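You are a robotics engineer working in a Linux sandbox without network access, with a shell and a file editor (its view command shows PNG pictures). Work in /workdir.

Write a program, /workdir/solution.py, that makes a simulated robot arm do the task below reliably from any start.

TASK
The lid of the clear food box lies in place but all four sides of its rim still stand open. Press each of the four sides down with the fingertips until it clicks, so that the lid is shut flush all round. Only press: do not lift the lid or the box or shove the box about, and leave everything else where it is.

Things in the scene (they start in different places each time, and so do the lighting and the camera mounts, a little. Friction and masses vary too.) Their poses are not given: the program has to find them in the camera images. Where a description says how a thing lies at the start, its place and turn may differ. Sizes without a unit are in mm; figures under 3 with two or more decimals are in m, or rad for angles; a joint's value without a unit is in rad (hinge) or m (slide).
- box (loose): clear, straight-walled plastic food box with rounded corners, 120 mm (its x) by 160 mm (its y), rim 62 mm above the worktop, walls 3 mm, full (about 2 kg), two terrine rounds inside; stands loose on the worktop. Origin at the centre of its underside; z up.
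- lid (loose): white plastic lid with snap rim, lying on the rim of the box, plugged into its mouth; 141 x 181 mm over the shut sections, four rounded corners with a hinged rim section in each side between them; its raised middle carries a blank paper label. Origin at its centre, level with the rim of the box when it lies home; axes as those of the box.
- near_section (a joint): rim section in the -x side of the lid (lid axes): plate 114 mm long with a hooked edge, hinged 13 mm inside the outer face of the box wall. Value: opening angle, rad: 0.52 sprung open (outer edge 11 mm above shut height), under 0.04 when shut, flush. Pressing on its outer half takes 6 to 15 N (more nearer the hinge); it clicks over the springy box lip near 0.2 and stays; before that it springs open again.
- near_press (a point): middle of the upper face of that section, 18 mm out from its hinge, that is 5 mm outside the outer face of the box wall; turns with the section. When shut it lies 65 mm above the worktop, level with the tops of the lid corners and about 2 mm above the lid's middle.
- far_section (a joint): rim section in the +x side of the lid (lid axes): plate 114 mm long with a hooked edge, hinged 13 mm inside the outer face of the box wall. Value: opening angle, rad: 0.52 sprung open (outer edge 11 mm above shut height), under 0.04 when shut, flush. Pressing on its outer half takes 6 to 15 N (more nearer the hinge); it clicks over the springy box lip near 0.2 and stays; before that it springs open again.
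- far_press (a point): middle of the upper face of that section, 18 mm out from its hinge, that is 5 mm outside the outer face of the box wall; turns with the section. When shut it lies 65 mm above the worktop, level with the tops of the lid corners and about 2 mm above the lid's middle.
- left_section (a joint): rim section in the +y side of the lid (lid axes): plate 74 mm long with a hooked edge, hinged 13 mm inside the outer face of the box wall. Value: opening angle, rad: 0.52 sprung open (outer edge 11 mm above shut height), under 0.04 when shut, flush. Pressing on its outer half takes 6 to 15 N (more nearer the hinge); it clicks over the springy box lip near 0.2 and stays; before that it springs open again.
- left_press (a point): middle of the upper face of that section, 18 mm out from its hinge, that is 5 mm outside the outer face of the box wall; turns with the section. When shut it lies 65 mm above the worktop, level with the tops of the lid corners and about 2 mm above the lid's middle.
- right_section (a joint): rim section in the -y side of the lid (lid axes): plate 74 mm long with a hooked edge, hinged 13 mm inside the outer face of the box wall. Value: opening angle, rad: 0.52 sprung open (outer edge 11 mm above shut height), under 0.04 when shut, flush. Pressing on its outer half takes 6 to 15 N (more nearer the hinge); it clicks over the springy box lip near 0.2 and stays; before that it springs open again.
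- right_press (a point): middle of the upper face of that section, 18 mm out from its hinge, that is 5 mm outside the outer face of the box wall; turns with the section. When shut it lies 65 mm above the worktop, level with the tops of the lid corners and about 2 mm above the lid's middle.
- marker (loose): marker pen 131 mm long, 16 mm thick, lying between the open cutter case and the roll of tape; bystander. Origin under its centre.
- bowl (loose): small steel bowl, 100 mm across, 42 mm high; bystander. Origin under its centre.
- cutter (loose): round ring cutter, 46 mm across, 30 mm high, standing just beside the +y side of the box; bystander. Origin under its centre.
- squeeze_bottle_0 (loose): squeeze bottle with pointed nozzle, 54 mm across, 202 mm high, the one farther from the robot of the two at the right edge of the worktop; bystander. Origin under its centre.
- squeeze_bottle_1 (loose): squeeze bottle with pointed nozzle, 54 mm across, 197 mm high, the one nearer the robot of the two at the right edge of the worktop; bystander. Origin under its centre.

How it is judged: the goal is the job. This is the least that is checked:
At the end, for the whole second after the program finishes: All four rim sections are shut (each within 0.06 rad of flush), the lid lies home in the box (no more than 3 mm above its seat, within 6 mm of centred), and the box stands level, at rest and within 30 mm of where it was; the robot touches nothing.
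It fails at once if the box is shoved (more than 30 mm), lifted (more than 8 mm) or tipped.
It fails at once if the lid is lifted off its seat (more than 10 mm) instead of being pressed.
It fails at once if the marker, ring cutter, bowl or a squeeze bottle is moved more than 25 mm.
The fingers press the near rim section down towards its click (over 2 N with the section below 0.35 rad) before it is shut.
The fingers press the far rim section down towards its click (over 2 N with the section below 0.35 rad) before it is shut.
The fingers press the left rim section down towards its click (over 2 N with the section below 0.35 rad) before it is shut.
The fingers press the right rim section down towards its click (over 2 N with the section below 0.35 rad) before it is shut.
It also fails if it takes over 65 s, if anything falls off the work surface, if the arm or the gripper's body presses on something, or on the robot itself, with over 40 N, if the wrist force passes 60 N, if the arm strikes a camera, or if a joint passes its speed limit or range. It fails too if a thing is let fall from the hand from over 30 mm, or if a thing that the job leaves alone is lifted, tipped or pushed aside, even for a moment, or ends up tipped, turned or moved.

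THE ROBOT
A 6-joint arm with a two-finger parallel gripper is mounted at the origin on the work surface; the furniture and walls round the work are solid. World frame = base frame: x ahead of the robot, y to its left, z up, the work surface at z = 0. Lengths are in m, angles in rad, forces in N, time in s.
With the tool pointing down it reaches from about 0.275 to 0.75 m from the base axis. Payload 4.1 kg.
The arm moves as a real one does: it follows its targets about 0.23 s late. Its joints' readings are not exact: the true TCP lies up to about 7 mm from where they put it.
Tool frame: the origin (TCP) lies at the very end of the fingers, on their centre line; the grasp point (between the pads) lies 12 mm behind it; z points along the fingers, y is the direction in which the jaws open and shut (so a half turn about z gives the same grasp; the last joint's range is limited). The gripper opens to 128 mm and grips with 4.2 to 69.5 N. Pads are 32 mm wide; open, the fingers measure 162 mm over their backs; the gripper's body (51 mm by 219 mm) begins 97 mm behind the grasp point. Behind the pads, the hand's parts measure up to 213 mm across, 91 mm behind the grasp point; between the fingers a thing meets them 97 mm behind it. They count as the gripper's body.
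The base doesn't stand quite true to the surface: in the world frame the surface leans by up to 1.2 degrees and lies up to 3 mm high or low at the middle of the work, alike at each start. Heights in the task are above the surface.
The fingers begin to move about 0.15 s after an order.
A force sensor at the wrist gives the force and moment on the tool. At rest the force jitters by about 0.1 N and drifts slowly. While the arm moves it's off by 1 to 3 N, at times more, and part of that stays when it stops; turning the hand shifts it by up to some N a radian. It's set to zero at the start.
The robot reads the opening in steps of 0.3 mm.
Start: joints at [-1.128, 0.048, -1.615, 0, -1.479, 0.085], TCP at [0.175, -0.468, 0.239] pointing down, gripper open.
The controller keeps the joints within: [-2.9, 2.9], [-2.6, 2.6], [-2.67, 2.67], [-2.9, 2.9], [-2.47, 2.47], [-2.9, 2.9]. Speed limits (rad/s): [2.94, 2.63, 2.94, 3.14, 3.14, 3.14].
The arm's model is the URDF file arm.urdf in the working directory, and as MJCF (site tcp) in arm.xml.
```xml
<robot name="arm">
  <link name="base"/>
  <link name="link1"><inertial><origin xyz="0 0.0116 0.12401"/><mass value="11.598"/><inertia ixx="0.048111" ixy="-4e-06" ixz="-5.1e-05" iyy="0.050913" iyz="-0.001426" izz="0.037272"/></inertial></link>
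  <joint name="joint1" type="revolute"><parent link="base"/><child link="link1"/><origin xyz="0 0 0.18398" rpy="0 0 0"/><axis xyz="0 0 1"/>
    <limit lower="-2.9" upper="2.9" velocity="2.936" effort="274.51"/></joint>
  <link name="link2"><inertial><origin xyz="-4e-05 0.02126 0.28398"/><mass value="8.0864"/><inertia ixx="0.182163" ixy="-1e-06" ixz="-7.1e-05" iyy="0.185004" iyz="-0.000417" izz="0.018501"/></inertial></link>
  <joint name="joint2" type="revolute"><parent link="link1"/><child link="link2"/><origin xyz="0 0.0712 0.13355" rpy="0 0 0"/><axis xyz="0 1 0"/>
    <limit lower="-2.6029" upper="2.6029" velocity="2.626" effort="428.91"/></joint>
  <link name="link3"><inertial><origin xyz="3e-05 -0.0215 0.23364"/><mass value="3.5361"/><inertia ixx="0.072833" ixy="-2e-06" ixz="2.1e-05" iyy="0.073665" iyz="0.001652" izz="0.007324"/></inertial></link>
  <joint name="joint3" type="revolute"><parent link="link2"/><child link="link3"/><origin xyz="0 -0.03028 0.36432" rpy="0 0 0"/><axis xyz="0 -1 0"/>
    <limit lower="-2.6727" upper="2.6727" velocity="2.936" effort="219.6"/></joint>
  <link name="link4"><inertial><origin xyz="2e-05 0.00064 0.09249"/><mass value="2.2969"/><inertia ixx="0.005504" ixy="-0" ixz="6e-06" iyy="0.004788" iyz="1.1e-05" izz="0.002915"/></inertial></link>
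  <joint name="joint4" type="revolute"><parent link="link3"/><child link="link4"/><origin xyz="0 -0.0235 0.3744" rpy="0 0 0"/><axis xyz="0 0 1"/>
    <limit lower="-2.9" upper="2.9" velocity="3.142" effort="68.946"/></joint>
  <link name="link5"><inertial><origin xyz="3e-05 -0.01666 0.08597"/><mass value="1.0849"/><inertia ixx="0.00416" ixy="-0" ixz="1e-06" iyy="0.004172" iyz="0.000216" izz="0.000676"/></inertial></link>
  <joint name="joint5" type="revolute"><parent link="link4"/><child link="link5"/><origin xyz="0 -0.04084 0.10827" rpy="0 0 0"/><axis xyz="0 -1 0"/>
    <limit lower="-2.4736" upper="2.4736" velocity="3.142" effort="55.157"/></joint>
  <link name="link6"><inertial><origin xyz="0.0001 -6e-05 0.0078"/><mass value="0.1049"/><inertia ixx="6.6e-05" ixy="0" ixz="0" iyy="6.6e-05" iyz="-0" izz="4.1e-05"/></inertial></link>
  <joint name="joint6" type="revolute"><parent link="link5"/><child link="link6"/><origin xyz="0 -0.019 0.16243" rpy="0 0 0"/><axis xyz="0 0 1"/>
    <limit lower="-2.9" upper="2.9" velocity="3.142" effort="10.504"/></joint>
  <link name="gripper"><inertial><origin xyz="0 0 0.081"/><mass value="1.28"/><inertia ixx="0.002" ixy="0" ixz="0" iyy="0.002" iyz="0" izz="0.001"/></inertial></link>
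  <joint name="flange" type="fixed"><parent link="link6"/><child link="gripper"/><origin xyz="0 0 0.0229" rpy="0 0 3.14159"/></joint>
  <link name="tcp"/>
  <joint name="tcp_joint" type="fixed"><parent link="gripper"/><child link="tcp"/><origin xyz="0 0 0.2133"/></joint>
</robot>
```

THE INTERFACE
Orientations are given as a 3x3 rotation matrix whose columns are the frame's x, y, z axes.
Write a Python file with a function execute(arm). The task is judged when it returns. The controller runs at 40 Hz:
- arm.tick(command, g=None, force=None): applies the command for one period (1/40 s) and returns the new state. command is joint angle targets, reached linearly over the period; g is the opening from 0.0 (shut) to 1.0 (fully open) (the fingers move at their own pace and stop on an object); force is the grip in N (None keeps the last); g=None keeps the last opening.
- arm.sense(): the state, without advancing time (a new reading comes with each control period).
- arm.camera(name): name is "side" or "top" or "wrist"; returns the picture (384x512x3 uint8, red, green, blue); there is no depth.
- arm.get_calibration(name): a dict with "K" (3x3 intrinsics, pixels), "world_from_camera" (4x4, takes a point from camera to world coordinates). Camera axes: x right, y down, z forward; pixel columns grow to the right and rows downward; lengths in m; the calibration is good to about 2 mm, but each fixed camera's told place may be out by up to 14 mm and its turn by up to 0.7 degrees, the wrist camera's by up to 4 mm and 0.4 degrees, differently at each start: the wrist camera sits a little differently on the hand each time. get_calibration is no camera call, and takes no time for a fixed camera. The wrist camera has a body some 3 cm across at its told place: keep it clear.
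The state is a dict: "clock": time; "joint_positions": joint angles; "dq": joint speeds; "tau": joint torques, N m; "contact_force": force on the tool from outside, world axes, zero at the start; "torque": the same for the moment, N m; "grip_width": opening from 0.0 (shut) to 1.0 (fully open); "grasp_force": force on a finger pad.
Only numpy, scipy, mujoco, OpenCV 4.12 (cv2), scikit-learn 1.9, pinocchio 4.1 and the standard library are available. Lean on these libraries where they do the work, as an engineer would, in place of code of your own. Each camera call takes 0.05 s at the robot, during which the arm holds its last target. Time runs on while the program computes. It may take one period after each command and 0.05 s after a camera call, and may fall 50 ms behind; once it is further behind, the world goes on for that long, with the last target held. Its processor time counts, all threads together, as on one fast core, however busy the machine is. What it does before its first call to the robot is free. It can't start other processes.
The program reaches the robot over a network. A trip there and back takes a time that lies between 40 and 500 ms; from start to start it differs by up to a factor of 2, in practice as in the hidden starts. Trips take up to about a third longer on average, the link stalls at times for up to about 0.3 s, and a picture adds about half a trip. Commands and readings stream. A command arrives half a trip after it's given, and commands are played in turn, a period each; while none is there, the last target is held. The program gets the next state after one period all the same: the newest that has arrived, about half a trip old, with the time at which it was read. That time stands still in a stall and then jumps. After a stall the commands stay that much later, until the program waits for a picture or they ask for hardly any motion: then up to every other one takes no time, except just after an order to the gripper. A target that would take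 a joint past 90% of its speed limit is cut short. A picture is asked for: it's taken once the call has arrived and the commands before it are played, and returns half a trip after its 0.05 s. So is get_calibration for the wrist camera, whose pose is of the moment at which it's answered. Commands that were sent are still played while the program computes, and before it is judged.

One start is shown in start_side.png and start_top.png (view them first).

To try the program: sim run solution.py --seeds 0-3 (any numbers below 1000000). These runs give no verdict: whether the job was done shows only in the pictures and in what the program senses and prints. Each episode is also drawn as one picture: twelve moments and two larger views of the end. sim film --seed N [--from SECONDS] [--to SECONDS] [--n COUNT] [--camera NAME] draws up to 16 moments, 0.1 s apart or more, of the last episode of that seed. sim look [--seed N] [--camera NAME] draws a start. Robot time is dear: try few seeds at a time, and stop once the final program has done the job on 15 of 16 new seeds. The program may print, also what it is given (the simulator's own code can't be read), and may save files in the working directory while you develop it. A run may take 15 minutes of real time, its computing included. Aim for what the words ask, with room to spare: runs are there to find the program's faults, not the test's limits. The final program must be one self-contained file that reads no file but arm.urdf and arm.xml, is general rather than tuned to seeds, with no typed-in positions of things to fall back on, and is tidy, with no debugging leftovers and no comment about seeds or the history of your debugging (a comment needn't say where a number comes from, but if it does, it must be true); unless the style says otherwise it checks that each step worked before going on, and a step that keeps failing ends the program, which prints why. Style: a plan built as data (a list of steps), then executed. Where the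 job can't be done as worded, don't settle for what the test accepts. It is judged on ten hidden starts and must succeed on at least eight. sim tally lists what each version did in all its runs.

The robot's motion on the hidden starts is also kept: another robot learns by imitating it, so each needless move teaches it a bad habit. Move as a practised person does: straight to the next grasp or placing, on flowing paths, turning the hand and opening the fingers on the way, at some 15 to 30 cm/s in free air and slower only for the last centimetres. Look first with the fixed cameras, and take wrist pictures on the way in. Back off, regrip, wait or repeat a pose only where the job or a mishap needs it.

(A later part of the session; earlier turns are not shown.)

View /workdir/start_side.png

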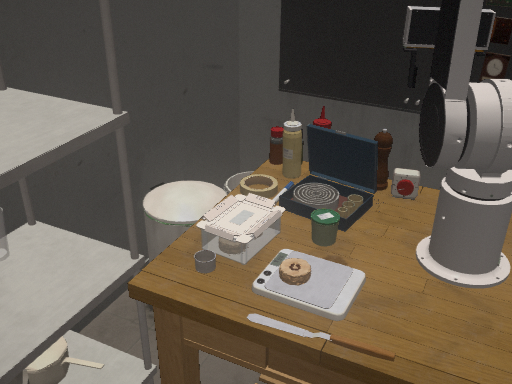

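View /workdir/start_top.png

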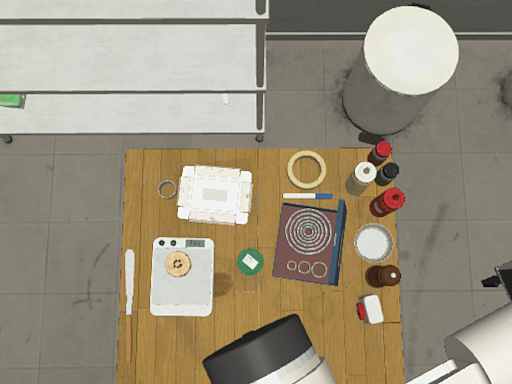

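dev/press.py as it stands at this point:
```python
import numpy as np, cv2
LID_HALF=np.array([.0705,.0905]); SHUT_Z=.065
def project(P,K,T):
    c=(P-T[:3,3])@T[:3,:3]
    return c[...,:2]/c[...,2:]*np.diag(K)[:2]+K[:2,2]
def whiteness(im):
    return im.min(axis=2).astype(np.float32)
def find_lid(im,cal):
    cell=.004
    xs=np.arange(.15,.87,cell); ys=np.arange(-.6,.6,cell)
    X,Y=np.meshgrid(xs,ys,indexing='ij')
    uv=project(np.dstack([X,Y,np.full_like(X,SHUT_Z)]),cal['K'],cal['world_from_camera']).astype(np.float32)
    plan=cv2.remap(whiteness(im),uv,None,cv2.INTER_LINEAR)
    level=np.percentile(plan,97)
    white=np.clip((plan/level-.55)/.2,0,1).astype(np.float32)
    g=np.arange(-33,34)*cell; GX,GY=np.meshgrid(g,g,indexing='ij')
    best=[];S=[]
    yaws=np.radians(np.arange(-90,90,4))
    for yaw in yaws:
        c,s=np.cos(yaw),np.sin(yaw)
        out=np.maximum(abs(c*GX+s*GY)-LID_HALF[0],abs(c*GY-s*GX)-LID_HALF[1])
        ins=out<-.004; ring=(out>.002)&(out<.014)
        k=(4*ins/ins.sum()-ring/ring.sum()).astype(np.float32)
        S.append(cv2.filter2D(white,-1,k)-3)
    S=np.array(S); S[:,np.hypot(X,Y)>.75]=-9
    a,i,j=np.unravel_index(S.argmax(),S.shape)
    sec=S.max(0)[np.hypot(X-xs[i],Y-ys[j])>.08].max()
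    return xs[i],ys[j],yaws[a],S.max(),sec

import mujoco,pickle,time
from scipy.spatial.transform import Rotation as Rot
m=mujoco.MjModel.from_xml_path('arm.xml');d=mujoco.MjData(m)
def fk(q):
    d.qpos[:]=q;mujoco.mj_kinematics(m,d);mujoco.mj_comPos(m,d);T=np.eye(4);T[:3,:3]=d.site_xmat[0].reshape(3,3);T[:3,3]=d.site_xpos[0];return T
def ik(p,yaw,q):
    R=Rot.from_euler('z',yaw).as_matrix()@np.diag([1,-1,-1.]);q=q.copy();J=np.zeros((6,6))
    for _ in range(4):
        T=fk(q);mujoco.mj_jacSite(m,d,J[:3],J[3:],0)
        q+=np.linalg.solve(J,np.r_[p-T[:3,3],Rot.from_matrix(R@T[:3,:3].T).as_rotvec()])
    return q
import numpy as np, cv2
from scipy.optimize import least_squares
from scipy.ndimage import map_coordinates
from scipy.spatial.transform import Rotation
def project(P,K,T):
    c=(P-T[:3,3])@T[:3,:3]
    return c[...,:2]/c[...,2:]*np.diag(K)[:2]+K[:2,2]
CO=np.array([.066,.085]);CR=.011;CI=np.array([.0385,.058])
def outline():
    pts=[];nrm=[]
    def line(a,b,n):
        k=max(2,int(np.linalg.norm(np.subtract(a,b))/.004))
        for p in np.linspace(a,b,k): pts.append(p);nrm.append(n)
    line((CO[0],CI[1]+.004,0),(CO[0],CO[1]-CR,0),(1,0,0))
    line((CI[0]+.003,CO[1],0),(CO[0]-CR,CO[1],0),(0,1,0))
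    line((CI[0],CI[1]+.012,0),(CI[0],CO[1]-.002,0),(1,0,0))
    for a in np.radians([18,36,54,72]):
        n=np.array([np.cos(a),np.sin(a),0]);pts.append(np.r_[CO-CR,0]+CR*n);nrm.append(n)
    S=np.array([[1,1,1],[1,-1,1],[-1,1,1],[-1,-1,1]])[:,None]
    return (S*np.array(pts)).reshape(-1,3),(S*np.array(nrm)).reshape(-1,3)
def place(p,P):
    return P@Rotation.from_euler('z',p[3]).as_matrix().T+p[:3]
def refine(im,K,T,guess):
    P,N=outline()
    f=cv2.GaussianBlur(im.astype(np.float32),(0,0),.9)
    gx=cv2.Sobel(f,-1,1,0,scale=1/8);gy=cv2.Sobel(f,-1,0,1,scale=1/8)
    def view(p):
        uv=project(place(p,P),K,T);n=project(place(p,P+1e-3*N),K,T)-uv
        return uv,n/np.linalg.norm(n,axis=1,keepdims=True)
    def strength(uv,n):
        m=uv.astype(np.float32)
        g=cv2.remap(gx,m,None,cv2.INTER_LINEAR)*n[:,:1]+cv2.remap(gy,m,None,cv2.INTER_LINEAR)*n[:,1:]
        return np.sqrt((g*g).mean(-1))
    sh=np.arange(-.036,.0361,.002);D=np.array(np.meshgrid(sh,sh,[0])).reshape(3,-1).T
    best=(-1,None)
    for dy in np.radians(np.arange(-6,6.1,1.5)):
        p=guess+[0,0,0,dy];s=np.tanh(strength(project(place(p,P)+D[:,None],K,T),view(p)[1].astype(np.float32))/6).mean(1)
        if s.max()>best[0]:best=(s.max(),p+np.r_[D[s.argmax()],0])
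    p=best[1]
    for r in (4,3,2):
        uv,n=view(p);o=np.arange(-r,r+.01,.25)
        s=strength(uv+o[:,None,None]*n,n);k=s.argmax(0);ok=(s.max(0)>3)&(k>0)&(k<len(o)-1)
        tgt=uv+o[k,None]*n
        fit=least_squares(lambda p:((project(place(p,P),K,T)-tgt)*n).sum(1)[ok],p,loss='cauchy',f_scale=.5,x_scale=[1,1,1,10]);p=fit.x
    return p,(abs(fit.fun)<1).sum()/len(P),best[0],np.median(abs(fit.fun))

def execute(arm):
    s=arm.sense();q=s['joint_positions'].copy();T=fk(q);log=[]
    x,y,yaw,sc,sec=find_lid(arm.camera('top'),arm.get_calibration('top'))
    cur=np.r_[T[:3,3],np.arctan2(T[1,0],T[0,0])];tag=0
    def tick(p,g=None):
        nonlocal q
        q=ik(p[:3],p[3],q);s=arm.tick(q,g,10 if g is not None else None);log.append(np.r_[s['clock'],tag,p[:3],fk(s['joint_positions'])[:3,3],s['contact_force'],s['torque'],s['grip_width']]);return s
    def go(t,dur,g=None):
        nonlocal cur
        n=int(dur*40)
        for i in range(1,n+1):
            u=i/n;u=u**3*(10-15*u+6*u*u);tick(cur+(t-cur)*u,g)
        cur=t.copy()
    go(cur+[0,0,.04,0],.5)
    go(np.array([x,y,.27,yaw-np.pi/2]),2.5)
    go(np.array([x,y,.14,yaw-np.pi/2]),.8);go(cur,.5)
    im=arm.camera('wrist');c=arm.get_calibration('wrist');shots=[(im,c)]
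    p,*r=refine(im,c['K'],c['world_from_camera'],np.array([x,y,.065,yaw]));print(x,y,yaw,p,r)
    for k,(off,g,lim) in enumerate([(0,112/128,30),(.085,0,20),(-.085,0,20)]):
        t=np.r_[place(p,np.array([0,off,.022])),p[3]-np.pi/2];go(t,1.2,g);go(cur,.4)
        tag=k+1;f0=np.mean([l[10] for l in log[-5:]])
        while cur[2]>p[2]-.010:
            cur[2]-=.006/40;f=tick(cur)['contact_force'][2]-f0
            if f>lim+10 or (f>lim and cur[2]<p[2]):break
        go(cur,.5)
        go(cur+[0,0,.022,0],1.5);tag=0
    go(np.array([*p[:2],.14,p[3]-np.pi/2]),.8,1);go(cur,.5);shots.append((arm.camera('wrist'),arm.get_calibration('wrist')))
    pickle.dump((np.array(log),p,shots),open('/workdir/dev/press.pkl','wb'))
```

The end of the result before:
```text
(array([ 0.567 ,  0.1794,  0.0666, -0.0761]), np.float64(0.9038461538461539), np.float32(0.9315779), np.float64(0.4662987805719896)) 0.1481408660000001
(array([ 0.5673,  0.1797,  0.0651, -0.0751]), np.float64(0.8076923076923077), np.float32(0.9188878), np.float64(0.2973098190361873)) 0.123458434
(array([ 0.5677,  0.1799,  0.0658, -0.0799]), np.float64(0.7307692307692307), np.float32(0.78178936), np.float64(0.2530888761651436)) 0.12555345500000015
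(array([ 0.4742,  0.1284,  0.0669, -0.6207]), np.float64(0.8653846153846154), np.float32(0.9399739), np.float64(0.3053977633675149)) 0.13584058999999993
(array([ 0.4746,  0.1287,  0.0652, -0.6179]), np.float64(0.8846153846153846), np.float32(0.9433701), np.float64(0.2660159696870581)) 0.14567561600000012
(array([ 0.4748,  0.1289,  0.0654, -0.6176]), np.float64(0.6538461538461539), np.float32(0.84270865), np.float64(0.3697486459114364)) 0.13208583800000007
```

```bash
cd /workdir; sim run dev/press.py --seeds 11; cat > dev/pl.py <<'E'
import pickle,numpy as np,cv2
np.set_printoptions(precision=2,suppress=True,linewidth=200)
L,p,sh=pickle.load(open('dev/press.pkl','rb'))
for k in (1,2,3):
    A=L[L[:,1]==k];print('press',k)
    for i,r in enumerate(A):
        if i%(4)==0 or abs(r[10]-A[i-1,10])>1.5: print('%.2f cmd %.2f z %.2f'%(r[0],(r[4]-p[2])*1e3,(r[7]-p[2])*1e3),r[8:11],r[11:14],'%.1f'%(r[14]*128))
cv2.imwrite('/tmp/a.png',cv2.resize(np.hstack([s[0][60:330,100:380] for s in sh]),None,fx=3,fy=3,interpolation=cv2.INTER_CUBIC)[...,::-1])
E
python3 dev/pl.py
```

View /tmp/a.png

```text
seed 11: ran (33.07 s, 0.14 s of it while the program computed)
  peaks (forces smoothed over 0.04 s; joint_speed as a share of its limit): {'wrist_N': 49.0, 'joint_speed': 0.64}
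  printed:
    0.4660000000000003 0.13200000000000067 -0.5934119456780721 [ 0.47408083  0.12845096  0.06575353 -0.61864432] [np.float64(0.9038461538461539), np.float32(0.95944315), np.float64(0.3110949806496809)]
seed 11 drawn, picture: /workdir/pics/film_5_11.png
1 run
press 1
6.33 cmd 21.85 z 22.69 [-1.4   0.66  0.36] [-0.02  0.   -0.02] 112.1
6.42 cmd 21.25 z 22.44 [-1.32  0.9   0.32] [-0.02 -0.   -0.02] 112.1
6.53 cmd 20.65 z 22.13 [-1.61  0.96  0.33] [-0.02 -0.   -0.02] 112.1
6.62 cmd 20.05 z 21.67 [-1.5   1.3   0.45] [-0.03 -0.   -0.02] 112.1
6.72 cmd 19.45 z 21.06 [-1.18  1.01  0.01] [-0.03 -0.   -0.01] 112.1
6.83 cmd 18.85 z 20.43 [-1.13  1.11 -0.04] [-0.02 -0.01 -0.02] 112.1
6.92 cmd 18.25 z 19.82 [-0.97  0.84  0.26] [-0.02 -0.   -0.02] 112.1
7.03 cmd 17.65 z 19.25 [-1.37  1.09  0.22] [-0.02 -0.   -0.02] 112.1
7.12 cmd 17.05 z 18.66 [-1.53  1.05  0.3 ] [-0.03 -0.   -0.02] 112.1
7.22 cmd 16.45 z 18.07 [-1.61  0.83  0.24] [-0.02  0.   -0.02] 112.1
7.33 cmd 15.85 z 17.42 [-1.39  0.76  0.32] [-0.03 -0.   -0.02] 112.1
7.42 cmd 15.25 z 16.87 [-1.39  0.65  0.41] [-0.03 -0.   -0.02] 112.1
7.53 cmd 14.65 z 16.27 [-1.15  0.53  0.3 ] [-0.03  0.   -0.02] 112.1
7.62 cmd 14.05 z 15.67 [-1.28  0.3   0.48] [-0.02 -0.   -0.01] 112.1
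7.73 cmd 13.45 z 15.02 [-1.03  0.64  0.25] [-0.03 -0.   -0.02] 112.1
7.83 cmd 12.85 z 14.47 [-0.83  0.33  0.11] [-0.02 -0.   -0.01] 112.1
7.92 cmd 12.25 z 13.87 [-1.24  0.67  0.35] [-0.02 -0.01 -0.01] 112.1
8.03 cmd 11.65 z 13.27 [-1.3   0.43  0.22] [-0.02 -0.   -0.01] 112.1
8.12 cmd 11.05 z 12.67 [-0.95  0.49  0.42] [-0.03  0.   -0.02] 112.1
8.22 cmd 10.45 z 12.07 [-0.86  0.43  0.41] [-0.02 -0.   -0.02] 112.1
8.33 cmd 9.85 z 11.42 [-0.93  0.24  0.27] [-0.03 -0.   -0.01] 112.1
8.43 cmd 9.25 z 10.87 [-1.37  0.58  0.29] [-0.02 -0.   -0.02] 112.1
8.53 cmd 8.65 z 10.27 [-1.22  0.59 -0.05] [-0.02 -0.   -0.01] 112.1
8.62 cmd 8.05 z 9.67 [-1.32  0.6   0.1 ] [-0.02  0.   -0.01] 112.1
8.72 cmd 7.45 z 9.07 [-1.65  0.77  0.11] [-0.01 -0.01 -0.02] 112.1
8.83 cmd 6.85 z 8.42 [-1.33  0.47  0.35] [-0.02 -0.   -0.02] 112.1
8.93 cmd 6.25 z 7.82 [-1.24  0.36  0.5 ] [-0.03  0.   -0.02] 112.1
9.03 cmd 5.65 z 7.27 [-1.56  0.25  0.49] [-0.03 -0.01 -0.01] 112.1
9.12 cmd 5.05 z 6.72 [-1.2  -0.45  1.13] [-0.17 -0.11 -0.02] 112.1
9.22 cmd 4.45 z 6.18 [-1.55  0.39  2.37] [ 0.01  0.11 -0.  ] 112.1
9.32 cmd 3.85 z 5.68 [-1.25 -0.34  5.7 ] [-0.43 -0.12 -0.04] 112.1
9.43 cmd 3.25 z 5.32 [-1.39 -1.2   7.11] [-0.74 -0.25 -0.07] 112.1
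9.53 cmd 2.65 z 4.96 [-2.08 -1.39 11.38] [-0.68 -0.01 -0.06] 112.1
9.56 cmd 2.50 z 4.88 [-2.51 -1.55 13.32] [-0.71  0.14 -0.06] 112.1
9.62 cmd 2.05 z 4.73 [-3.36 -1.4  15.38] [-0.65  0.4  -0.06] 112.1
9.72 cmd 1.45 z 4.45 [-4.11 -1.8  18.86] [-0.83  0.46 -0.09] 112.1
9.81 cmd 1.00 z 4.13 [-3.9  -2.   20.33] [-0.83  0.57 -0.13] 112.1
9.83 cmd 0.85 z 4.02 [-4.33 -1.98 21.45] [-0.78  0.68 -0.13] 112.3
9.93 cmd 0.25 z 3.55 [-5.03 -1.75 21.53] [-0.73  0.75 -0.11] 112.6
10.03 cmd -0.35 z 3.01 [-4.85 -1.57 20.86] [-0.71  0.73 -0.1 ] 113.1
10.12 cmd -0.95 z 2.33 [-4.07 -1.64 19.94] [-0.76  0.63 -0.1 ] 113.7
10.15 cmd -1.10 z 2.15 [-3.64 -0.41 18.41] [-0.31  0.71 -0.04] 113.4
10.21 cmd -1.40 z 1.70 [-1.7  -1.21 16.66] [-0.49  0.28 -0.04] 112.6
10.22 cmd -1.55 z 1.58 [-3.6  -0.03 17.06] [-0.2   0.7  -0.02] 112.3
10.32 cmd -2.15 z 0.70 [-3.31  2.98 12.49] [ 0.47  0.66 -0.01] 112.1
10.43 cmd -2.75 z -0.29 [-2.78  3.24  9.97] [ 0.44  0.45 -0.02] 112.1
10.53 cmd -3.35 z -1.03 [-1.56  2.76  7.18] [ 0.33  0.26 -0.02] 112.1
10.62 cmd -3.95 z -1.83 [-1.25  1.99  4.25] [ 0.29  0.06 -0.03] 112.1
10.73 cmd -4.55 z -2.85 [-1.07  0.52  0.15] [ 0.02  0.05 -0.01] 112.1
10.82 cmd -5.15 z -3.75 [-1.    0.79  0.42] [-0.   -0.02 -0.02] 112.1
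10.88 cmd -5.45 z -4.11 [-1.07  0.72  2.47] [-0.07 -0.09 -0.02] 112.1
10.90 cmd -5.60 z -4.20 [-2.32  0.6   6.44] [-0.26  0.06 -0.06] 112.1
10.93 cmd -5.75 z -4.26 [-2.41  0.27  9.15] [-0.4   0.04 -0.07] 112.1
11.03 cmd -6.35 z -4.36 [-4.08 -1.27 11.18] [-0.83  0.34 -0.19] 112.1
11.10 cmd -6.80 z -4.47 [-5.86 -1.24 14.74] [-0.96  0.53 -0.22] 112.1
11.12 cmd -6.95 z -4.51 [-6.37 -1.02 16.98] [-1.01  0.59 -0.26] 112.1
11.15 cmd -7.10 z -4.54 [-7.34 -0.56 19.27] [-1.05  0.66 -0.28] 112.1
11.18 cmd -7.25 z -4.58 [-7.64 -0.33 21.19] [-1.11  0.67 -0.3 ] 112.1
11.23 cmd -7.55 z -4.64 [-7.97 -0.69 23.75] [-1.19  0.66 -0.29] 112.1
11.26 cmd -7.70 z -4.66 [-8.58 -0.73 25.46] [-1.21  0.88 -0.3 ] 112.1
11.30 cmd -8.00 z -4.70 [-9.54 -0.52 28.94] [-1.24  1.03 -0.3 ] 112.1
11.33 cmd -8.15 z -4.73 [-10.47  -0.16  31.53] [-1.3   1.13 -0.31] 112.1
11.36 cmd -8.15 z -4.76 [-11.25   0.01  33.2 ] [-1.33  1.24 -0.31] 112.1
11.38 cmd -8.15 z -4.78 [-11.99   0.08  34.94] [-1.38  1.33 -0.33] 112.1
11.43 cmd -8.15 z -4.82 [-13.29   0.16  37.57] [-1.45  1.45 -0.3 ] 112.1
11.46 cmd -8.15 z -4.86 [-13.92   0.31  39.55] [-1.52  1.57 -0.3 ] 112.1
11.48 cmd -8.15 z -4.87 [-14.4    0.35  41.14] [-1.55  1.61 -0.31] 112.1
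11.53 cmd -8.15 z -4.90 [-15.14   0.49  43.55] [-1.61  1.69 -0.36] 112.1
11.62 cmd -8.15 z -4.93 [-16.24   0.53  45.38] [-1.67  1.85 -0.37] 112.1
11.72 cmd -8.15 z -4.94 [-16.55   0.55  46.01] [-1.7   1.94 -0.38] 112.1
11.82 cmd -8.15 z -4.94 [-16.82   0.41  46.4 ] [-1.72  1.98 -0.38] 112.1
11.93 cmd -8.09 z -4.94 [-16.97   0.45  46.47] [-1.73  1.99 -0.38] 112.1
12.03 cmd -7.73 z -4.94 [-16.9    0.4   46.57] [-1.73  1.99 -0.38] 112.1
12.13 cmd -6.88 z -4.94 [-16.92   0.35  46.39] [-1.74  2.   -0.38] 112.1
12.22 cmd -5.47 z -4.94 [-17.     0.23  46.66] [-1.74  2.   -0.38] 112.1
12.33 cmd -3.53 z -4.90 [-13.92  -0.25  41.17] [-1.65  1.51 -0.28] 112.1
12.35 cmd -2.98 z -4.88 [-13.93  -0.05  39.38] [-1.59  1.55 -0.29] 112.1
12.38 cmd -2.39 z -4.82 [-11.98   0.32  33.73] [-1.34  1.28 -0.25] 112.1
12.40 cmd -1.79 z -4.79 [-10.51  -0.5   31.14] [-1.34  1.14 -0.2 ] 112.1
12.43 cmd -1.17 z -4.72 [-8.53 -0.04 25.55] [-1.08  0.88 -0.16] 112.1
12.45 cmd -0.52 z -4.68 [-7.48  0.03 22.68] [-0.96  0.7  -0.11] 112.1
12.47 cmd 0.13 z -4.61 [-5.54  0.15 17.52] [-0.74  0.49 -0.08] 112.1
12.51 cmd 0.80 z -4.50 [-3.29  0.17 10.06] [-0.44  0.15 -0.03] 112.1
12.53 cmd 1.48 z -4.44 [-2.24  0.25  8.47] [-0.36 -0.05  0.02] 112.1
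12.56 cmd 2.16 z -4.25 [-0.5   1.05  3.81] [-0.08 -0.29  0.03] 112.1
12.58 cmd 2.85 z -4.09 [-0.38  0.53  0.2 ] [-0.   -0.09  0.01] 112.1
12.63 cmd 4.22 z -3.60 [-1.27  0.65 -0.19] [-0.02  0.01 -0.01] 112.1
12.72 cmd 6.87 z -1.72 [-1.3   0.47 -0.34] [-0.02  0.01 -0.01] 112.1
12.82 cmd 9.23 z 1.59 [-1.05  0.88  0.19] [-0.02 -0.   -0.02] 112.1
12.93 cmd 11.17 z 5.25 [-1.43  0.85  0.06] [-0.02 -0.01 -0.01] 112.1
13.03 cmd 12.58 z 7.72 [-1.06  0.58  0.27] [-0.02 -0.   -0.01] 112.1
13.12 cmd 13.43 z 9.77 [-1.31  0.98  0.37] [-0.02 -0.   -0.02] 112.1
13.23 cmd 13.79 z 11.47 [-1.58  0.75 -0.02] [-0.01 -0.   -0.02] 112.1
13.32 cmd 13.85 z 12.52 [-1.04  0.81 -0.07] [-0.02 -0.   -0.01] 112.1
press 2
14.95 cmd 21.85 z 22.44 [-1.21  0.74  0.57] [-0.02 -0.   -0.02] 0.5
15.05 cmd 21.25 z 22.35 [-1.32  0.65  0.38] [-0.02 -0.01 -0.02] 0.5
15.16 cmd 20.65 z 22.03 [-1.37  0.76  0.57] [-0.03 -0.   -0.01] 0.5
15.26 cmd 20.05 z 21.60 [-1.39  0.77  0.45] [-0.03 -0.   -0.02] 0.5
15.35 cmd 19.45 z 21.24 [-1.37  0.84  0.31] [-0.02 -0.01 -0.01] 0.5
15.45 cmd 18.85 z 20.83 [-1.33  0.48  0.43] [-0.02 -0.01 -0.01] 0.5
15.56 cmd 18.25 z 20.10 [-1.25  0.61  0.25] [-0.02 -0.01 -0.01] 0.5
15.65 cmd 17.65 z 19.38 [-0.74  0.95  0.42] [-0.03 -0.   -0.01] 0.5
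15.76 cmd 17.05 z 18.63 [-1.02  0.22  0.46] [-0.02  0.   -0.01] 0.5
15.85 cmd 16.45 z 18.09 [-1.18  0.41  0.61] [-0.02 -0.   -0.01] 0.5
15.95 cmd 15.85 z 17.50 [-0.81  0.66  0.45] [-0.02 -0.   -0.01] 0.5
16.05 cmd 15.25 z 16.89 [-1.24  0.89  0.43] [-0.03 -0.   -0.02] 0.5
16.16 cmd 14.65 z 16.22 [-0.99  0.65  0.37] [-0.02 -0.   -0.01] 0.5
16.25 cmd 14.05 z 15.67 [-0.96  0.58  0.09] [-0.03 -0.   -0.02] 0.5
16.36 cmd 13.45 z 15.02 [-0.73  0.88  0.31] [-0.03 -0.01 -0.01] 0.5
16.46 cmd 12.85 z 14.42 [-1.3   0.82  0.13] [-0.02 -0.   -0.02] 0.5
16.55 cmd 12.25 z 13.87 [-1.09  0.51  0.17] [-0.02 -0.   -0.02] 0.5
16.65 cmd 11.65 z 13.27 [-1.22  0.59  0.08] [-0.03 -0.01 -0.01] 0.5
16.75 cmd 11.05 z 12.67 [-1.35  0.59  0.12] [-0.02 -0.   -0.02] 0.5
16.85 cmd 10.45 z 12.07 [-1.37  0.91  0.33] [-0.03 -0.01 -0.01] 0.5
16.95 cmd 9.85 z 11.47 [-1.34  0.76  0.08] [-0.03 -0.   -0.01] 0.5
17.05 cmd 9.25 z 10.87 [-1.35  0.74  0.29] [-0.02 -0.   -0.02] 0.5
17.15 cmd 8.65 z 10.27 [-1.23  0.32  0.22] [-0.03 -0.   -0.01] 0.5
17.25 cmd 8.05 z 9.67 [-1.33  0.31  0.  ] [-0.02 -0.   -0.02] 0.5
17.36 cmd 7.45 z 9.02 [-1.43  0.51 -0.01] [-0.02 -0.   -0.01] 0.5
17.45 cmd 6.85 z 8.47 [-1.34  0.19 -0.13] [-0.01 -0.01 -0.02] 0.5
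17.56 cmd 6.25 z 7.82 [-0.74  0.46 -0.12] [-0.02 -0.01 -0.01] 0.5
17.66 cmd 5.65 z 7.22 [-0.73  0.48 -0.16] [-0.02 -0.   -0.01] 0.5
17.75 cmd 5.05 z 6.67 [-0.71  0.65  0.35] [-0.03 -0.01 -0.01] 0.5
17.85 cmd 4.45 z 6.06 [-1.13  0.67  0.31] [-0.02 -0.01 -0.01] 0.5
17.95 cmd 3.85 z 5.48 [-0.95  1.02  0.8 ] [ 0.05 -0.05 -0.02] 0.5
18.05 cmd 3.25 z 4.96 [-0.61  1.28  0.89] [ 0.15 -0.09 -0.01] 0.5
18.15 cmd 2.65 z 4.41 [-0.64  1.22  0.83] [ 0.16 -0.13 -0.01] 0.5
18.25 cmd 2.05 z 3.79 [-0.21  1.44  0.85] [ 0.16 -0.16 -0.  ] 0.5
18.36 cmd 1.45 z 3.08 [-0.11  1.14  1.31] [ 0.16 -0.18 -0.01] 0.5
18.45 cmd 0.85 z 2.61 [-0.79  2.17  3.14] [ 0.38 -0.18  0.01] 0.5
18.55 cmd 0.25 z 2.19 [-0.45  2.66  4.07] [ 0.49 -0.19  0.  ] 0.5
18.65 cmd -0.35 z 1.65 [-0.19  4.18  4.82] [ 0.8  -0.25  0.  ] 0.5
18.75 cmd -0.95 z 1.05 [0.37 5.49 5.77] [ 1.05 -0.4   0.01] 0.5
18.85 cmd -1.55 z 0.48 [0.51 6.03 5.67] [ 1.2  -0.46  0.01] 0.5
18.95 cmd -2.15 z -0.09 [0.42 5.26 5.53] [ 1.06 -0.45  0.01] 0.5
19.05 cmd -2.75 z -0.70 [1.04 5.03 4.61] [ 0.98 -0.58 -0.  ] 0.5
19.15 cmd -3.35 z -1.41 [1.92 3.87 4.06] [ 0.62 -0.74 -0.01] 0.5
19.25 cmd -3.95 z -2.29 [1.57 2.25 3.02] [ 0.32 -0.63 -0.  ] 0.5
19.35 cmd -4.55 z -3.24 [0.06 1.52 1.74] [ 0.15 -0.36 -0.01] 0.5
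19.45 cmd -5.15 z -4.09 [-1.03  1.36  0.73] [ 0.07 -0.11 -0.01] 0.5
19.55 cmd -5.75 z -4.71 [-1.49  0.71  0.55] [-0.01  0.02 -0.02] 0.5
19.65 cmd -6.35 z -5.14 [-1.12  0.52  0.65] [-0.05  0.05 -0.01] 0.5
19.71 cmd -6.65 z -5.33 [-2.9   0.28  3.87] [-0.11  0.34 -0.03] 0.5
19.75 cmd -6.95 z -5.42 [-3.8   0.15  5.82] [-0.17  0.6  -0.05] 0.5
19.80 cmd -7.25 z -5.49 [-5.07  0.07  9.22] [-0.23  0.91 -0.07] 0.5
19.83 cmd -7.40 z -5.51 [-5.94  0.19 11.65] [-0.24  1.07 -0.07] 0.5
19.86 cmd -7.55 z -5.52 [-6.49 -0.01 13.22] [-0.26  1.2  -0.07] 0.5
19.91 cmd -7.85 z -5.55 [-7.37 -0.06 16.12] [-0.31  1.46 -0.08] 0.5
19.95 cmd -8.15 z -5.57 [-8.36 -0.1  18.73] [-0.34  1.68 -0.09] 0.5
19.98 cmd -8.30 z -5.59 [-9.06 -0.13 20.99] [-0.37  1.86 -0.09] 0.5
20.02 cmd -8.30 z -5.61 [-10.14  -0.19  23.94] [-0.39  2.09 -0.1 ] 0.5
20.05 cmd -8.30 z -5.62 [-10.63  -0.14  25.76] [-0.4   2.22 -0.09] 0.5
20.07 cmd -8.30 z -5.63 [-11.16  -0.18  27.58] [-0.41  2.36 -0.1 ] 0.5
20.10 cmd -8.30 z -5.64 [-11.73  -0.09  29.14] [-0.42  2.49 -0.1 ] 0.5
20.12 cmd -8.30 z -5.66 [-12.15  -0.11  30.68] [-0.44  2.6  -0.11] 0.5
20.15 cmd -8.30 z -5.66 [-12.63  -0.14  31.9 ] [-0.44  2.7  -0.11] 0.5
20.26 cmd -8.30 z -5.68 [-13.47  -0.18  34.32] [-0.49  2.95 -0.11] 0.5
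20.35 cmd -8.30 z -5.67 [-12.82  -0.76  34.15] [-0.63  2.74 -0.15] 0.5
20.45 cmd -8.30 z -5.68 [-13.28  -0.83  34.96] [-0.61  2.85 -0.19] 0.5
20.55 cmd -8.27 z -5.68 [-13.19  -0.85  34.98] [-0.6   2.85 -0.19] 0.5
20.65 cmd -8.01 z -5.68 [-13.24  -0.78  35.04] [-0.61  2.85 -0.2 ] 0.5
20.75 cmd -7.29 z -5.68 [-13.22  -0.74  35.01] [-0.61  2.85 -0.19] 0.5
20.85 cmd -6.02 z -5.68 [-13.33  -0.69  35.04] [-0.62  2.86 -0.19] 0.5
20.95 cmd -4.21 z -5.68 [-13.06  -0.57  34.88] [-0.58  2.78 -0.19] 0.5
20.98 cmd -3.68 z -5.67 [-12.37  -0.35  33.35] [-0.52  2.58 -0.18] 0.5
21.00 cmd -3.13 z -5.65 [-11.53  -0.25  30.65] [-0.48  2.39 -0.18] 0.5
21.02 cmd -2.54 z -5.62 [-10.4   -0.19  26.17] [-0.44  2.14 -0.17] 0.5
21.05 cmd -1.94 z -5.60 [-9.34  0.03 22.19] [-0.37  1.86 -0.16] 0.5
21.07 cmd -1.32 z -5.57 [-8.18  0.2  18.11] [-0.31  1.55 -0.14] 0.5
21.10 cmd -0.67 z -5.53 [-6.91  0.42 13.54] [-0.23  1.25 -0.12] 0.5
21.12 cmd -0.02 z -5.49 [-5.31  0.67  9.34] [-0.16  0.92 -0.09] 0.5
21.15 cmd 0.65 z -5.43 [-3.91  0.57  6.12] [-0.11  0.63 -0.06] 0.5
21.18 cmd 1.33 z -5.33 [-2.65  0.64  4.08] [-0.04  0.31 -0.04] 0.5
21.20 cmd 2.01 z -5.21 [-0.73  0.81  0.66] [-0.02 -0.04 -0.01] 0.5
21.25 cmd 3.39 z -4.74 [-0.77  1.06  0.26] [-0.02 -0.01 -0.02] 0.5
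21.35 cmd 6.07 z -2.54 [-1.18  0.44 -0.15] [-0.03  0.01 -0.01] 0.5
21.45 cmd 8.53 z 0.88 [-1.07  0.48  0.44] [-0.02 -0.01 -0.01] 0.5
21.56 cmd 10.58 z 4.53 [-1.54  0.65  0.38] [-0.02 -0.   -0.02] 0.5
21.65 cmd 12.13 z 7.00 [-1.44  1.22 -0.15] [-0.02  0.   -0.02] 0.5
21.75 cmd 13.11 z 9.14 [-1.27  0.92  0.33] [-0.02  0.   -0.01] 0.5
21.85 cmd 13.59 z 10.85 [-1.62  0.49  0.28] [-0.02 -0.   -0.01] 0.5
21.95 cmd 13.70 z 12.14 [-1.48  0.88  0.21] [-0.02 -0.   -0.02] 0.5
press 3
23.60 cmd 21.85 z 21.25 [-1.18  0.89  0.1 ] [-0.02 -0.   -0.01] 0.5
23.70 cmd 21.25 z 21.16 [-1.18  1.19  0.18] [-0.02  0.01 -0.01] 0.5
23.80 cmd 20.65 z 21.47 [-1.47  1.04  0.18] [-0.02 -0.01 -0.02] 0.5
23.90 cmd 20.05 z 21.53 [-1.3   0.73  0.26] [-0.02  0.   -0.02] 0.5
24.00 cmd 19.45 z 21.19 [-1.33  0.99  0.07] [-0.02 -0.01 -0.01] 0.5
24.11 cmd 18.85 z 20.78 [-1.3   0.9   0.18] [-0.02 -0.   -0.02] 0.5
24.20 cmd 18.25 z 20.26 [-1.27  0.95  0.11] [-0.02  0.   -0.02] 0.5
24.30 cmd 17.65 z 19.49 [-1.41  0.89  0.38] [-0.02 -0.   -0.02] 0.5
24.40 cmd 17.05 z 18.71 [-1.33  1.    0.28] [-0.02 -0.   -0.02] 0.5
24.50 cmd 16.45 z 18.04 [-1.4   1.01  0.64] [-0.02 -0.   -0.01] 0.5
24.61 cmd 15.85 z 17.41 [-1.37  0.67  0.4 ] [-0.02 -0.01 -0.01] 0.5
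24.70 cmd 15.25 z 16.89 [-1.81  0.62  0.29] [-0.02 -0.01 -0.02] 0.5
24.80 cmd 14.65 z 16.29 [-1.6   0.48  0.14] [-0.01 -0.01 -0.01] 0.5
24.90 cmd 14.05 z 15.68 [-1.35  0.57 -0.2 ] [-0.02 -0.   -0.02] 0.5
25.00 cmd 13.45 z 15.06 [-1.43  0.5   0.07] [-0.02 -0.01 -0.01] 0.5
25.10 cmd 12.85 z 14.46 [-1.02  0.38 -0.12] [-0.02 -0.   -0.01] 0.5
25.21 cmd 12.25 z 13.81 [-1.09  0.26  0.01] [-0.01 -0.01 -0.01] 0.5
25.30 cmd 11.65 z 13.27 [-1.29  0.09  0.03] [-0.02 -0.01 -0.01] 0.5
25.41 cmd 11.05 z 12.62 [-1.3   0.2   0.19] [-0.02  0.   -0.01] 0.5
25.50 cmd 10.45 z 12.07 [-1.55  0.3   0.31] [-0.02 -0.   -0.02] 0.5
25.60 cmd 9.85 z 11.47 [-1.31  0.44  0.56] [-0.03  0.   -0.02] 0.5
25.70 cmd 9.25 z 10.87 [-1.29  0.88  0.79] [-0.03  0.   -0.01] 0.5
25.80 cmd 8.65 z 10.27 [-1.    0.64  0.76] [-0.03 -0.   -0.01] 0.5
25.90 cmd 8.05 z 9.67 [-1.24  0.56  0.59] [-0.02 -0.   -0.01] 0.5
26.00 cmd 7.45 z 9.07 [-1.27  0.32  0.66] [-0.03 -0.01 -0.01] 0.5
26.10 cmd 6.85 z 8.47 [-1.43  0.71  0.64] [-0.03 -0.01 -0.01] 0.5
26.20 cmd 6.25 z 7.87 [-1.51  0.5   0.8 ] [-0.03 -0.   -0.01] 0.5
26.30 cmd 5.65 z 7.28 [-2.02 -0.54  1.19] [-0.21  0.08 -0.02] 0.5
26.38 cmd 5.20 z 6.86 [-2.54 -1.53  4.28] [-0.43  0.23 -0.03] 0.5
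26.41 cmd 5.05 z 6.73 [-3.04 -1.77  6.57] [-0.52  0.33 -0.02] 0.5
26.51 cmd 4.45 z 6.42 [-4.38 -2.57 10.  ] [-0.75  0.7  -0.03] 0.5
26.60 cmd 3.85 z 6.05 [-5.26 -4.21 12.2 ] [-1.14  0.89 -0.03] 0.5
26.71 cmd 3.25 z 5.49 [-6.11 -5.26 13.43] [-1.39  1.09 -0.02] 0.5
26.81 cmd 2.65 z 4.88 [-6.44 -6.33 13.95] [-1.66  1.23 -0.02] 0.5
26.90 cmd 2.05 z 4.27 [-6.27 -5.44 12.8 ] [-1.44  1.16 -0.02] 0.5
27.00 cmd 1.45 z 3.60 [-5.7  -5.31 11.8 ] [-1.46  1.09 -0.03] 0.5
27.11 cmd 0.85 z 2.87 [-5.71 -5.24 10.52] [-1.41  1.02 -0.02] 0.5
27.20 cmd 0.25 z 2.24 [-5.19 -5.4   9.33] [-1.39  0.97 -0.02] 0.5
27.30 cmd -0.35 z 1.55 [-5.12 -5.18  8.23] [-1.35  0.9  -0.03] 0.5
27.40 cmd -0.95 z 0.85 [-4.7  -4.57  6.63] [-1.29  0.84 -0.03] 0.5
27.50 cmd -1.55 z 0.15 [-4.05 -3.75  4.93] [-1.02  0.71 -0.02] 0.5
27.60 cmd -2.15 z -0.53 [-3.01 -1.8   2.39] [-0.44  0.42 -0.02] 0.5
27.70 cmd -2.75 z -1.16 [-2.23 -0.67  1.68] [-0.28  0.27 -0.02] 0.5
27.80 cmd -3.35 z -1.75 [-1.86  0.09  1.03] [-0.13  0.11 -0.02] 0.5
27.90 cmd -3.95 z -2.34 [-1.15  0.57  0.48] [-0.02 -0.   -0.01] 0.5
28.01 cmd -4.55 z -2.99 [-1.13  0.74  0.48] [-0.05 -0.03 -0.01] 0.5
28.10 cmd -5.15 z -3.48 [-1.15 -1.14  2.44] [-0.48 -0.06 -0.03] 0.5
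28.13 cmd -5.30 z -3.61 [-1.72 -2.23  6.48] [-0.75  0.07 -0.03] 0.5
28.15 cmd -5.45 z -3.66 [-2.11 -2.44  8.38] [-0.79  0.09 -0.05] 0.5
28.18 cmd -5.60 z -3.72 [-2.27 -2.79 10.08] [-0.9   0.19 -0.05] 0.5
28.20 cmd -5.75 z -3.76 [-3.38 -2.92 12.25] [-0.89  0.36 -0.06] 0.5
28.23 cmd -5.90 z -3.79 [-4.01 -2.57 14.96] [-0.79  0.51 -0.06] 0.5
28.25 cmd -6.05 z -3.81 [-4.63 -2.61 17.62] [-0.8   0.66 -0.05] 0.5
28.27 cmd -6.20 z -3.82 [-5.4  -2.65 20.22] [-0.79  0.8  -0.05] 0.5
28.30 cmd -6.20 z -3.84 [-6.2  -2.63 22.38] [-0.75  0.96 -0.05] 0.5
28.33 cmd -6.20 z -3.86 [-7.01 -2.39 24.95] [-0.66  1.17 -0.05] 0.5
28.38 cmd -6.20 z -3.88 [-8.35 -2.45 28.5 ] [-0.67  1.4  -0.03] 0.5
28.41 cmd -6.20 z -3.90 [-9.26 -2.41 31.44] [-0.63  1.6  -0.02] 0.5
28.45 cmd -6.20 z -3.93 [-10.14  -1.93  34.97] [-0.51  1.8  -0.01] 0.5
28.48 cmd -6.20 z -3.94 [-10.69  -1.9   36.67] [-0.5   1.89 -0.02] 0.5
28.50 cmd -6.20 z -3.95 [-10.93  -2.02  37.88] [-0.51  1.96 -0.01] 0.5
28.60 cmd -6.20 z -3.96 [-11.83  -2.21  39.44] [-0.53  2.14 -0.  ] 0.5
28.71 cmd -6.20 z -3.96 [-12.16  -2.18  40.14] [-0.54  2.23 -0.  ] 0.5
28.81 cmd -6.20 z -3.96 [-12.36  -2.21  40.32] [-0.53  2.27 -0.01] 0.5
28.90 cmd -6.09 z -3.96 [-12.34  -2.31  40.57] [-0.55  2.28 -0.02] 0.5
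29.01 cmd -5.61 z -3.96 [-12.65  -2.14  40.51] [-0.56  2.28 -0.01] 0.5
29.11 cmd -4.63 z -3.97 [-12.38  -2.28  40.51] [-0.56  2.28 -0.01] 0.5
29.20 cmd -3.08 z -3.95 [-13.01  -2.45  39.42] [-0.6   2.4  -0.01] 0.5
29.25 cmd -2.11 z -3.94 [-11.49  -2.27  36.04] [-0.58  2.1  -0.02] 0.5
29.27 cmd -1.58 z -3.92 [-10.76  -2.04  33.14] [-0.58  1.91 -0.03] 0.5
29.31 cmd -1.03 z -3.88 [-9.13 -1.97 27.79] [-0.57  1.6  -0.03] 0.5
29.33 cmd -0.44 z -3.84 [-7.85 -1.86 23.34] [-0.59  1.31 -0.04] 0.5
29.36 cmd 0.16 z -3.81 [-6.27 -1.66 18.16] [-0.57  0.98 -0.05] 0.5
29.38 cmd 0.78 z -3.76 [-4.81 -1.52 12.7 ] [-0.56  0.66 -0.06] 0.5
29.41 cmd 1.43 z -3.69 [-3.36 -0.87  8.68] [-0.42  0.37 -0.05] 0.5
29.43 cmd 2.08 z -3.62 [-2.38 -0.26  6.85] [-0.29  0.19 -0.04] 0.5
29.45 cmd 2.75 z -3.51 [-0.9   0.2   2.85] [-0.18 -0.12 -0.03] 0.5
29.51 cmd 4.11 z -3.03 [-0.88  0.77  0.89] [-0.01 -0.07 -0.01] 0.5
29.60 cmd 6.85 z -1.39 [-1.52  0.5   0.04] [-0.02  0.01 -0.02] 0.5
29.70 cmd 9.44 z 1.60 [-1.26  0.6  -0.18] [-0.02 -0.01 -0.02] 0.5
29.81 cmd 11.71 z 5.17 [-0.78  1.01  0.44] [-0.02 -0.01 -0.02] 0.5
29.90 cmd 13.52 z 7.79 [-0.79  0.88  0.22] [-0.02 -0.   -0.01] 0.5
30.01 cmd 14.79 z 10.32 [-1.33  1.11  0.4 ] [-0.02 -0.   -0.02] 0.5
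30.10 cmd 15.51 z 12.10 [-1.61  0.75  0.11] [-0.02 -0.   -0.01] 0.5
30.20 cmd 15.77 z 13.65 [-1.84  0.62  0.1 ] [-0.02 -0.   -0.02] 0.5
```

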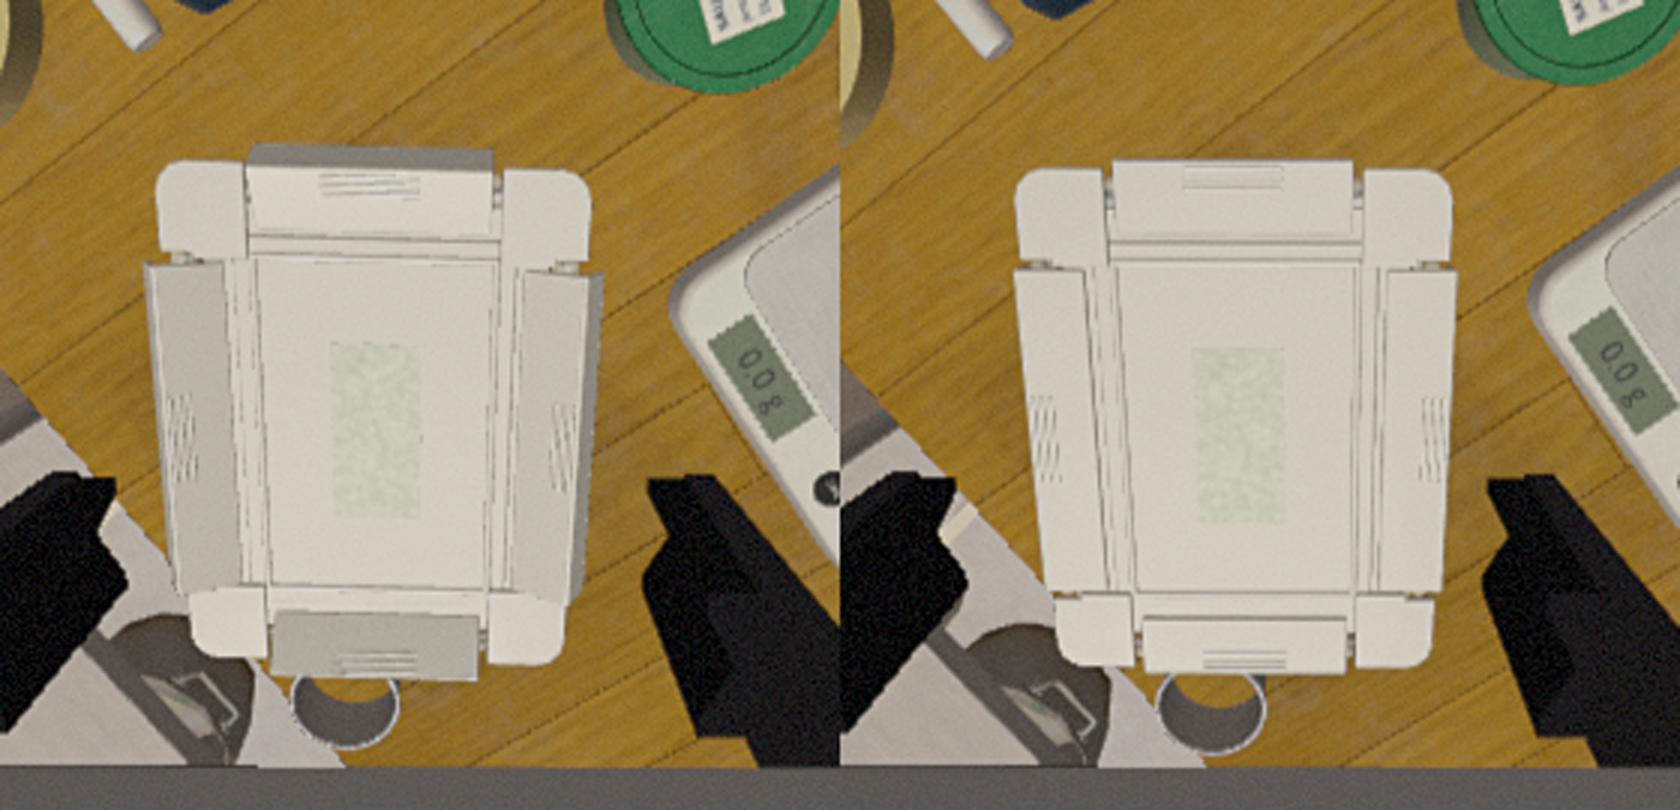

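```bash
cd /workdir; python3 - <<'E'
a=open('/workdir/dev/press.py').read()
i=a.index("    for k,(off");j=a.index("    go(np.array([*p[:2],.14")
a=a[:i]+'''    for k,(off,g,stops) in enumerate([(0,112/128,(-.0012,-.0048)),(.085,0,(-.0026,-.0058)),(-.085,0,(.0002,-.0042))]):
        t=np.r_[place(p,np.array([0,off,.014])),p[3]-np.pi/2];go(t,.9,g)
        tag=k+1
        for z in stops:
            while cur[2]>p[2]+z:
                cur[2]-=.012/40;tick(cur)
            go(cur,.4)
            go(np.r_[cur[:2],p[2]+(.008 if z==stops[0] else .02),cur[3]],.5);go(cur,.2)
        tag=0
'''+a[j:]
open('/workdir/dev/press2.py','w').write(a.replace("go(np.array([*p[:2],.14,p[3]-np.pi/2]),.8,1);go(cur,.5);",""))
E
cp dev/press.pkl dev/press_a.pkl; sim run dev/press2.py --seeds 11; python3 - <<'E'
import pickle,numpy as np
L,p,sh=pickle.load(open('/workdir/dev/press.pkl','rb'))
for k in (1,2,3):
    A=L[L[:,1]==k];print('press',k)
    print(' '.join('%.1f:%.1f'%((r[7]-p[2])*1e3,r[10]) for r in A[::2]))
E
```

```text
seed 11: ran (22.61 s, 0.13 s of it while the program computed)
  peaks (forces smoothed over 0.04 s; joint_speed as a share of its limit): {'wrist_N': 21.25, 'joint_speed': 0.64}
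  printed:
    0.4660000000000003 0.13200000000000067 -0.5934119456780721 [ 0.47408083  0.12845096  0.06575353 -0.61864432] [np.float64(0.9038461538461539), np.float32(0.95944315), np.float64(0.3110949806496809)]
seed 11 drawn, picture: /workdir/pics/film_6_11.png
1 run
press 1
21.8:-0.0 18.9:-0.8 16.9:-0.3 15.6:0.3 15.2:0.1 14.8:0.4 14.5:0.5 14.1:0.5 13.3:0.3 12.6:0.7 11.7:0.5 10.8:0.5 10.0:0.5 9.2:0.3 8.4:0.2 7.9:0.5 7.3:0.4 6.8:1.0 6.3:2.4 5.7:4.0 5.3:6.9 4.9:12.6 4.6:16.9 4.4:19.7 4.0:20.5 3.7:20.8 3.2:20.9 2.5:19.9 1.9:18.7 1.1:16.2 0.4:13.6 -0.1:12.6 -0.4:11.1 -0.6:8.7 -0.8:8.7 -0.8:8.2 -0.8:8.6 -0.8:8.6 -0.8:8.7 -0.8:8.4 -0.7:5.2 -0.4:0.2 0.4:0.1 1.8:0.2 3.5:-0.1 5.2:0.4 6.4:-0.1 7.4:0.5 7.9:0.3 8.0:0.3 8.0:0.3 8.0:0.2 8.0:0.3 7.9:0.4 7.5:0.2 7.0:0.3 6.3:0.3 5.5:0.1 4.7:-0.2 3.8:-0.1 3.3:0.3 2.6:0.1 2.1:0.1 1.6:0.2 1.0:0.3 0.5:0.5 -0.1:0.5 -0.8:7.0 -1.1:6.9 -1.6:6.1 -2.1:3.7 -3.0:0.7 -3.6:0.9 -4.3:6.0 -4.4:11.3 -4.4:12.4 -4.4:12.4 -4.4:12.4 -4.4:12.6 -4.4:12.6 -4.4:12.5 -4.4:12.5 -4.3:8.1 -3.9:1.6 -2.7:-0.5 0.0:-0.0 3.0:-0.3 7.3:0.1 11.7:0.9 16.1:1.2 18.6:1.3
press 2
13.5:0.5 12.9:-0.4 12.7:0.1 12.7:0.2 12.9:0.2 13.2:0.5 13.3:0.5 13.2:0.1 13.0:0.1 12.6:0.3 11.9:0.2 11.1:0.1 10.3:-0.1 9.4:0.3 8.9:0.5 8.2:0.6 7.5:0.4 7.0:0.4 6.2:0.5 5.7:1.0 5.1:1.2 4.5:1.5 4.0:1.6 3.4:2.0 2.9:4.7 2.4:5.0 1.8:5.8 1.4:6.1 0.8:6.0 0.3:5.8 -0.3:5.5 -0.8:5.0 -1.3:3.8 -1.8:3.5 -2.2:3.0 -2.5:2.8 -2.7:2.3 -2.9:1.9 -3.0:1.7 -3.0:1.8 -3.0:1.7 -3.0:1.8 -3.0:1.4 -2.5:-0.2 -1.8:-0.0 -0.2:-0.4 1.8:-0.3 3.9:-0.1 5.8:0.3 7.3:0.8 7.9:0.2 8.1:0.0 8.1:-0.1 8.1:-0.1 8.1:-0.2 8.0:-0.0 7.8:-0.0 7.3:-0.1 6.5:0.0 5.7:0.4 4.9:0.5 4.3:0.5 3.6:0.4 3.0:0.4 2.4:0.5 1.8:0.2 1.2:0.1 0.8:0.3 0.1:0.5 -0.5:0.7 -1.0:0.5 -1.7:0.4 -2.3:0.8 -2.9:0.9 -3.4:1.8 -4.0:1.4 -4.7:0.9 -5.1:1.1 -5.5:7.5 -5.5:11.3 -5.5:11.5 -5.5:11.6 -5.5:11.6 -5.5:11.5 -5.5:11.7 -5.5:11.9 -5.5:11.3 -5.3:3.5 -4.4:-0.4 -2.4:-0.8 0.2:-0.8 5.1:0.1 9.1:0.7 13.5:1.3 17.1:1.1 19.3:0.7
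press 3
15.9:0.5 15.8:-0.2 15.7:0.4 15.6:0.6 15.2:0.1 14.5:0.2 13.8:0.0 12.8:0.1 11.7:0.1 10.8:0.0 10.0:0.4 9.4:0.2 8.9:0.0 8.5:-0.1 8.2:-0.1 7.9:0.1 7.5:0.6 7.0:2.0 6.5:8.6 6.1:11.2 5.5:13.0 5.1:13.6 4.5:13.4 3.8:12.8 3.1:11.0 2.5:9.8 1.7:8.2 1.2:7.2 0.7:6.2 0.3:5.0 0.2:4.6 0.1:4.5 0.0:3.6 -0.0:3.3 -0.0:3.7 -0.0:3.3 -0.0:3.3 -0.0:3.3 0.1:1.1 0.6:-0.2 1.4:0.2 2.7:0.0 4.6:0.5 5.8:0.7 6.9:0.5 7.7:0.3 8.0:0.5 8.0:-0.1 8.0:0.1 8.0:0.2 8.0:0.3 7.8:0.3 7.4:0.1 6.8:0.1 6.2:-0.0 5.3:0.3 4.5:0.3 3.9:0.3 3.2:0.3 2.7:0.1 2.1:0.1 1.5:0.2 1.0:0.1 0.4:0.2 -0.1:2.5 -0.7:2.1 -1.4:1.7 -2.0:0.5 -2.6:0.3 -3.2:2.1 -3.6:7.1 -3.7:11.4 -3.7:12.6 -3.7:12.5 -3.7:12.8 -3.7:12.8 -3.7:12.9 -3.7:13.0 -3.7:13.0 -3.7:8.4 -3.3:0.4 -1.8:-0.1 0.2:-0.2 3.6:-0.7 7.8:-0.0 12.1:0.6 15.8:1.0 18.4:0.7
```

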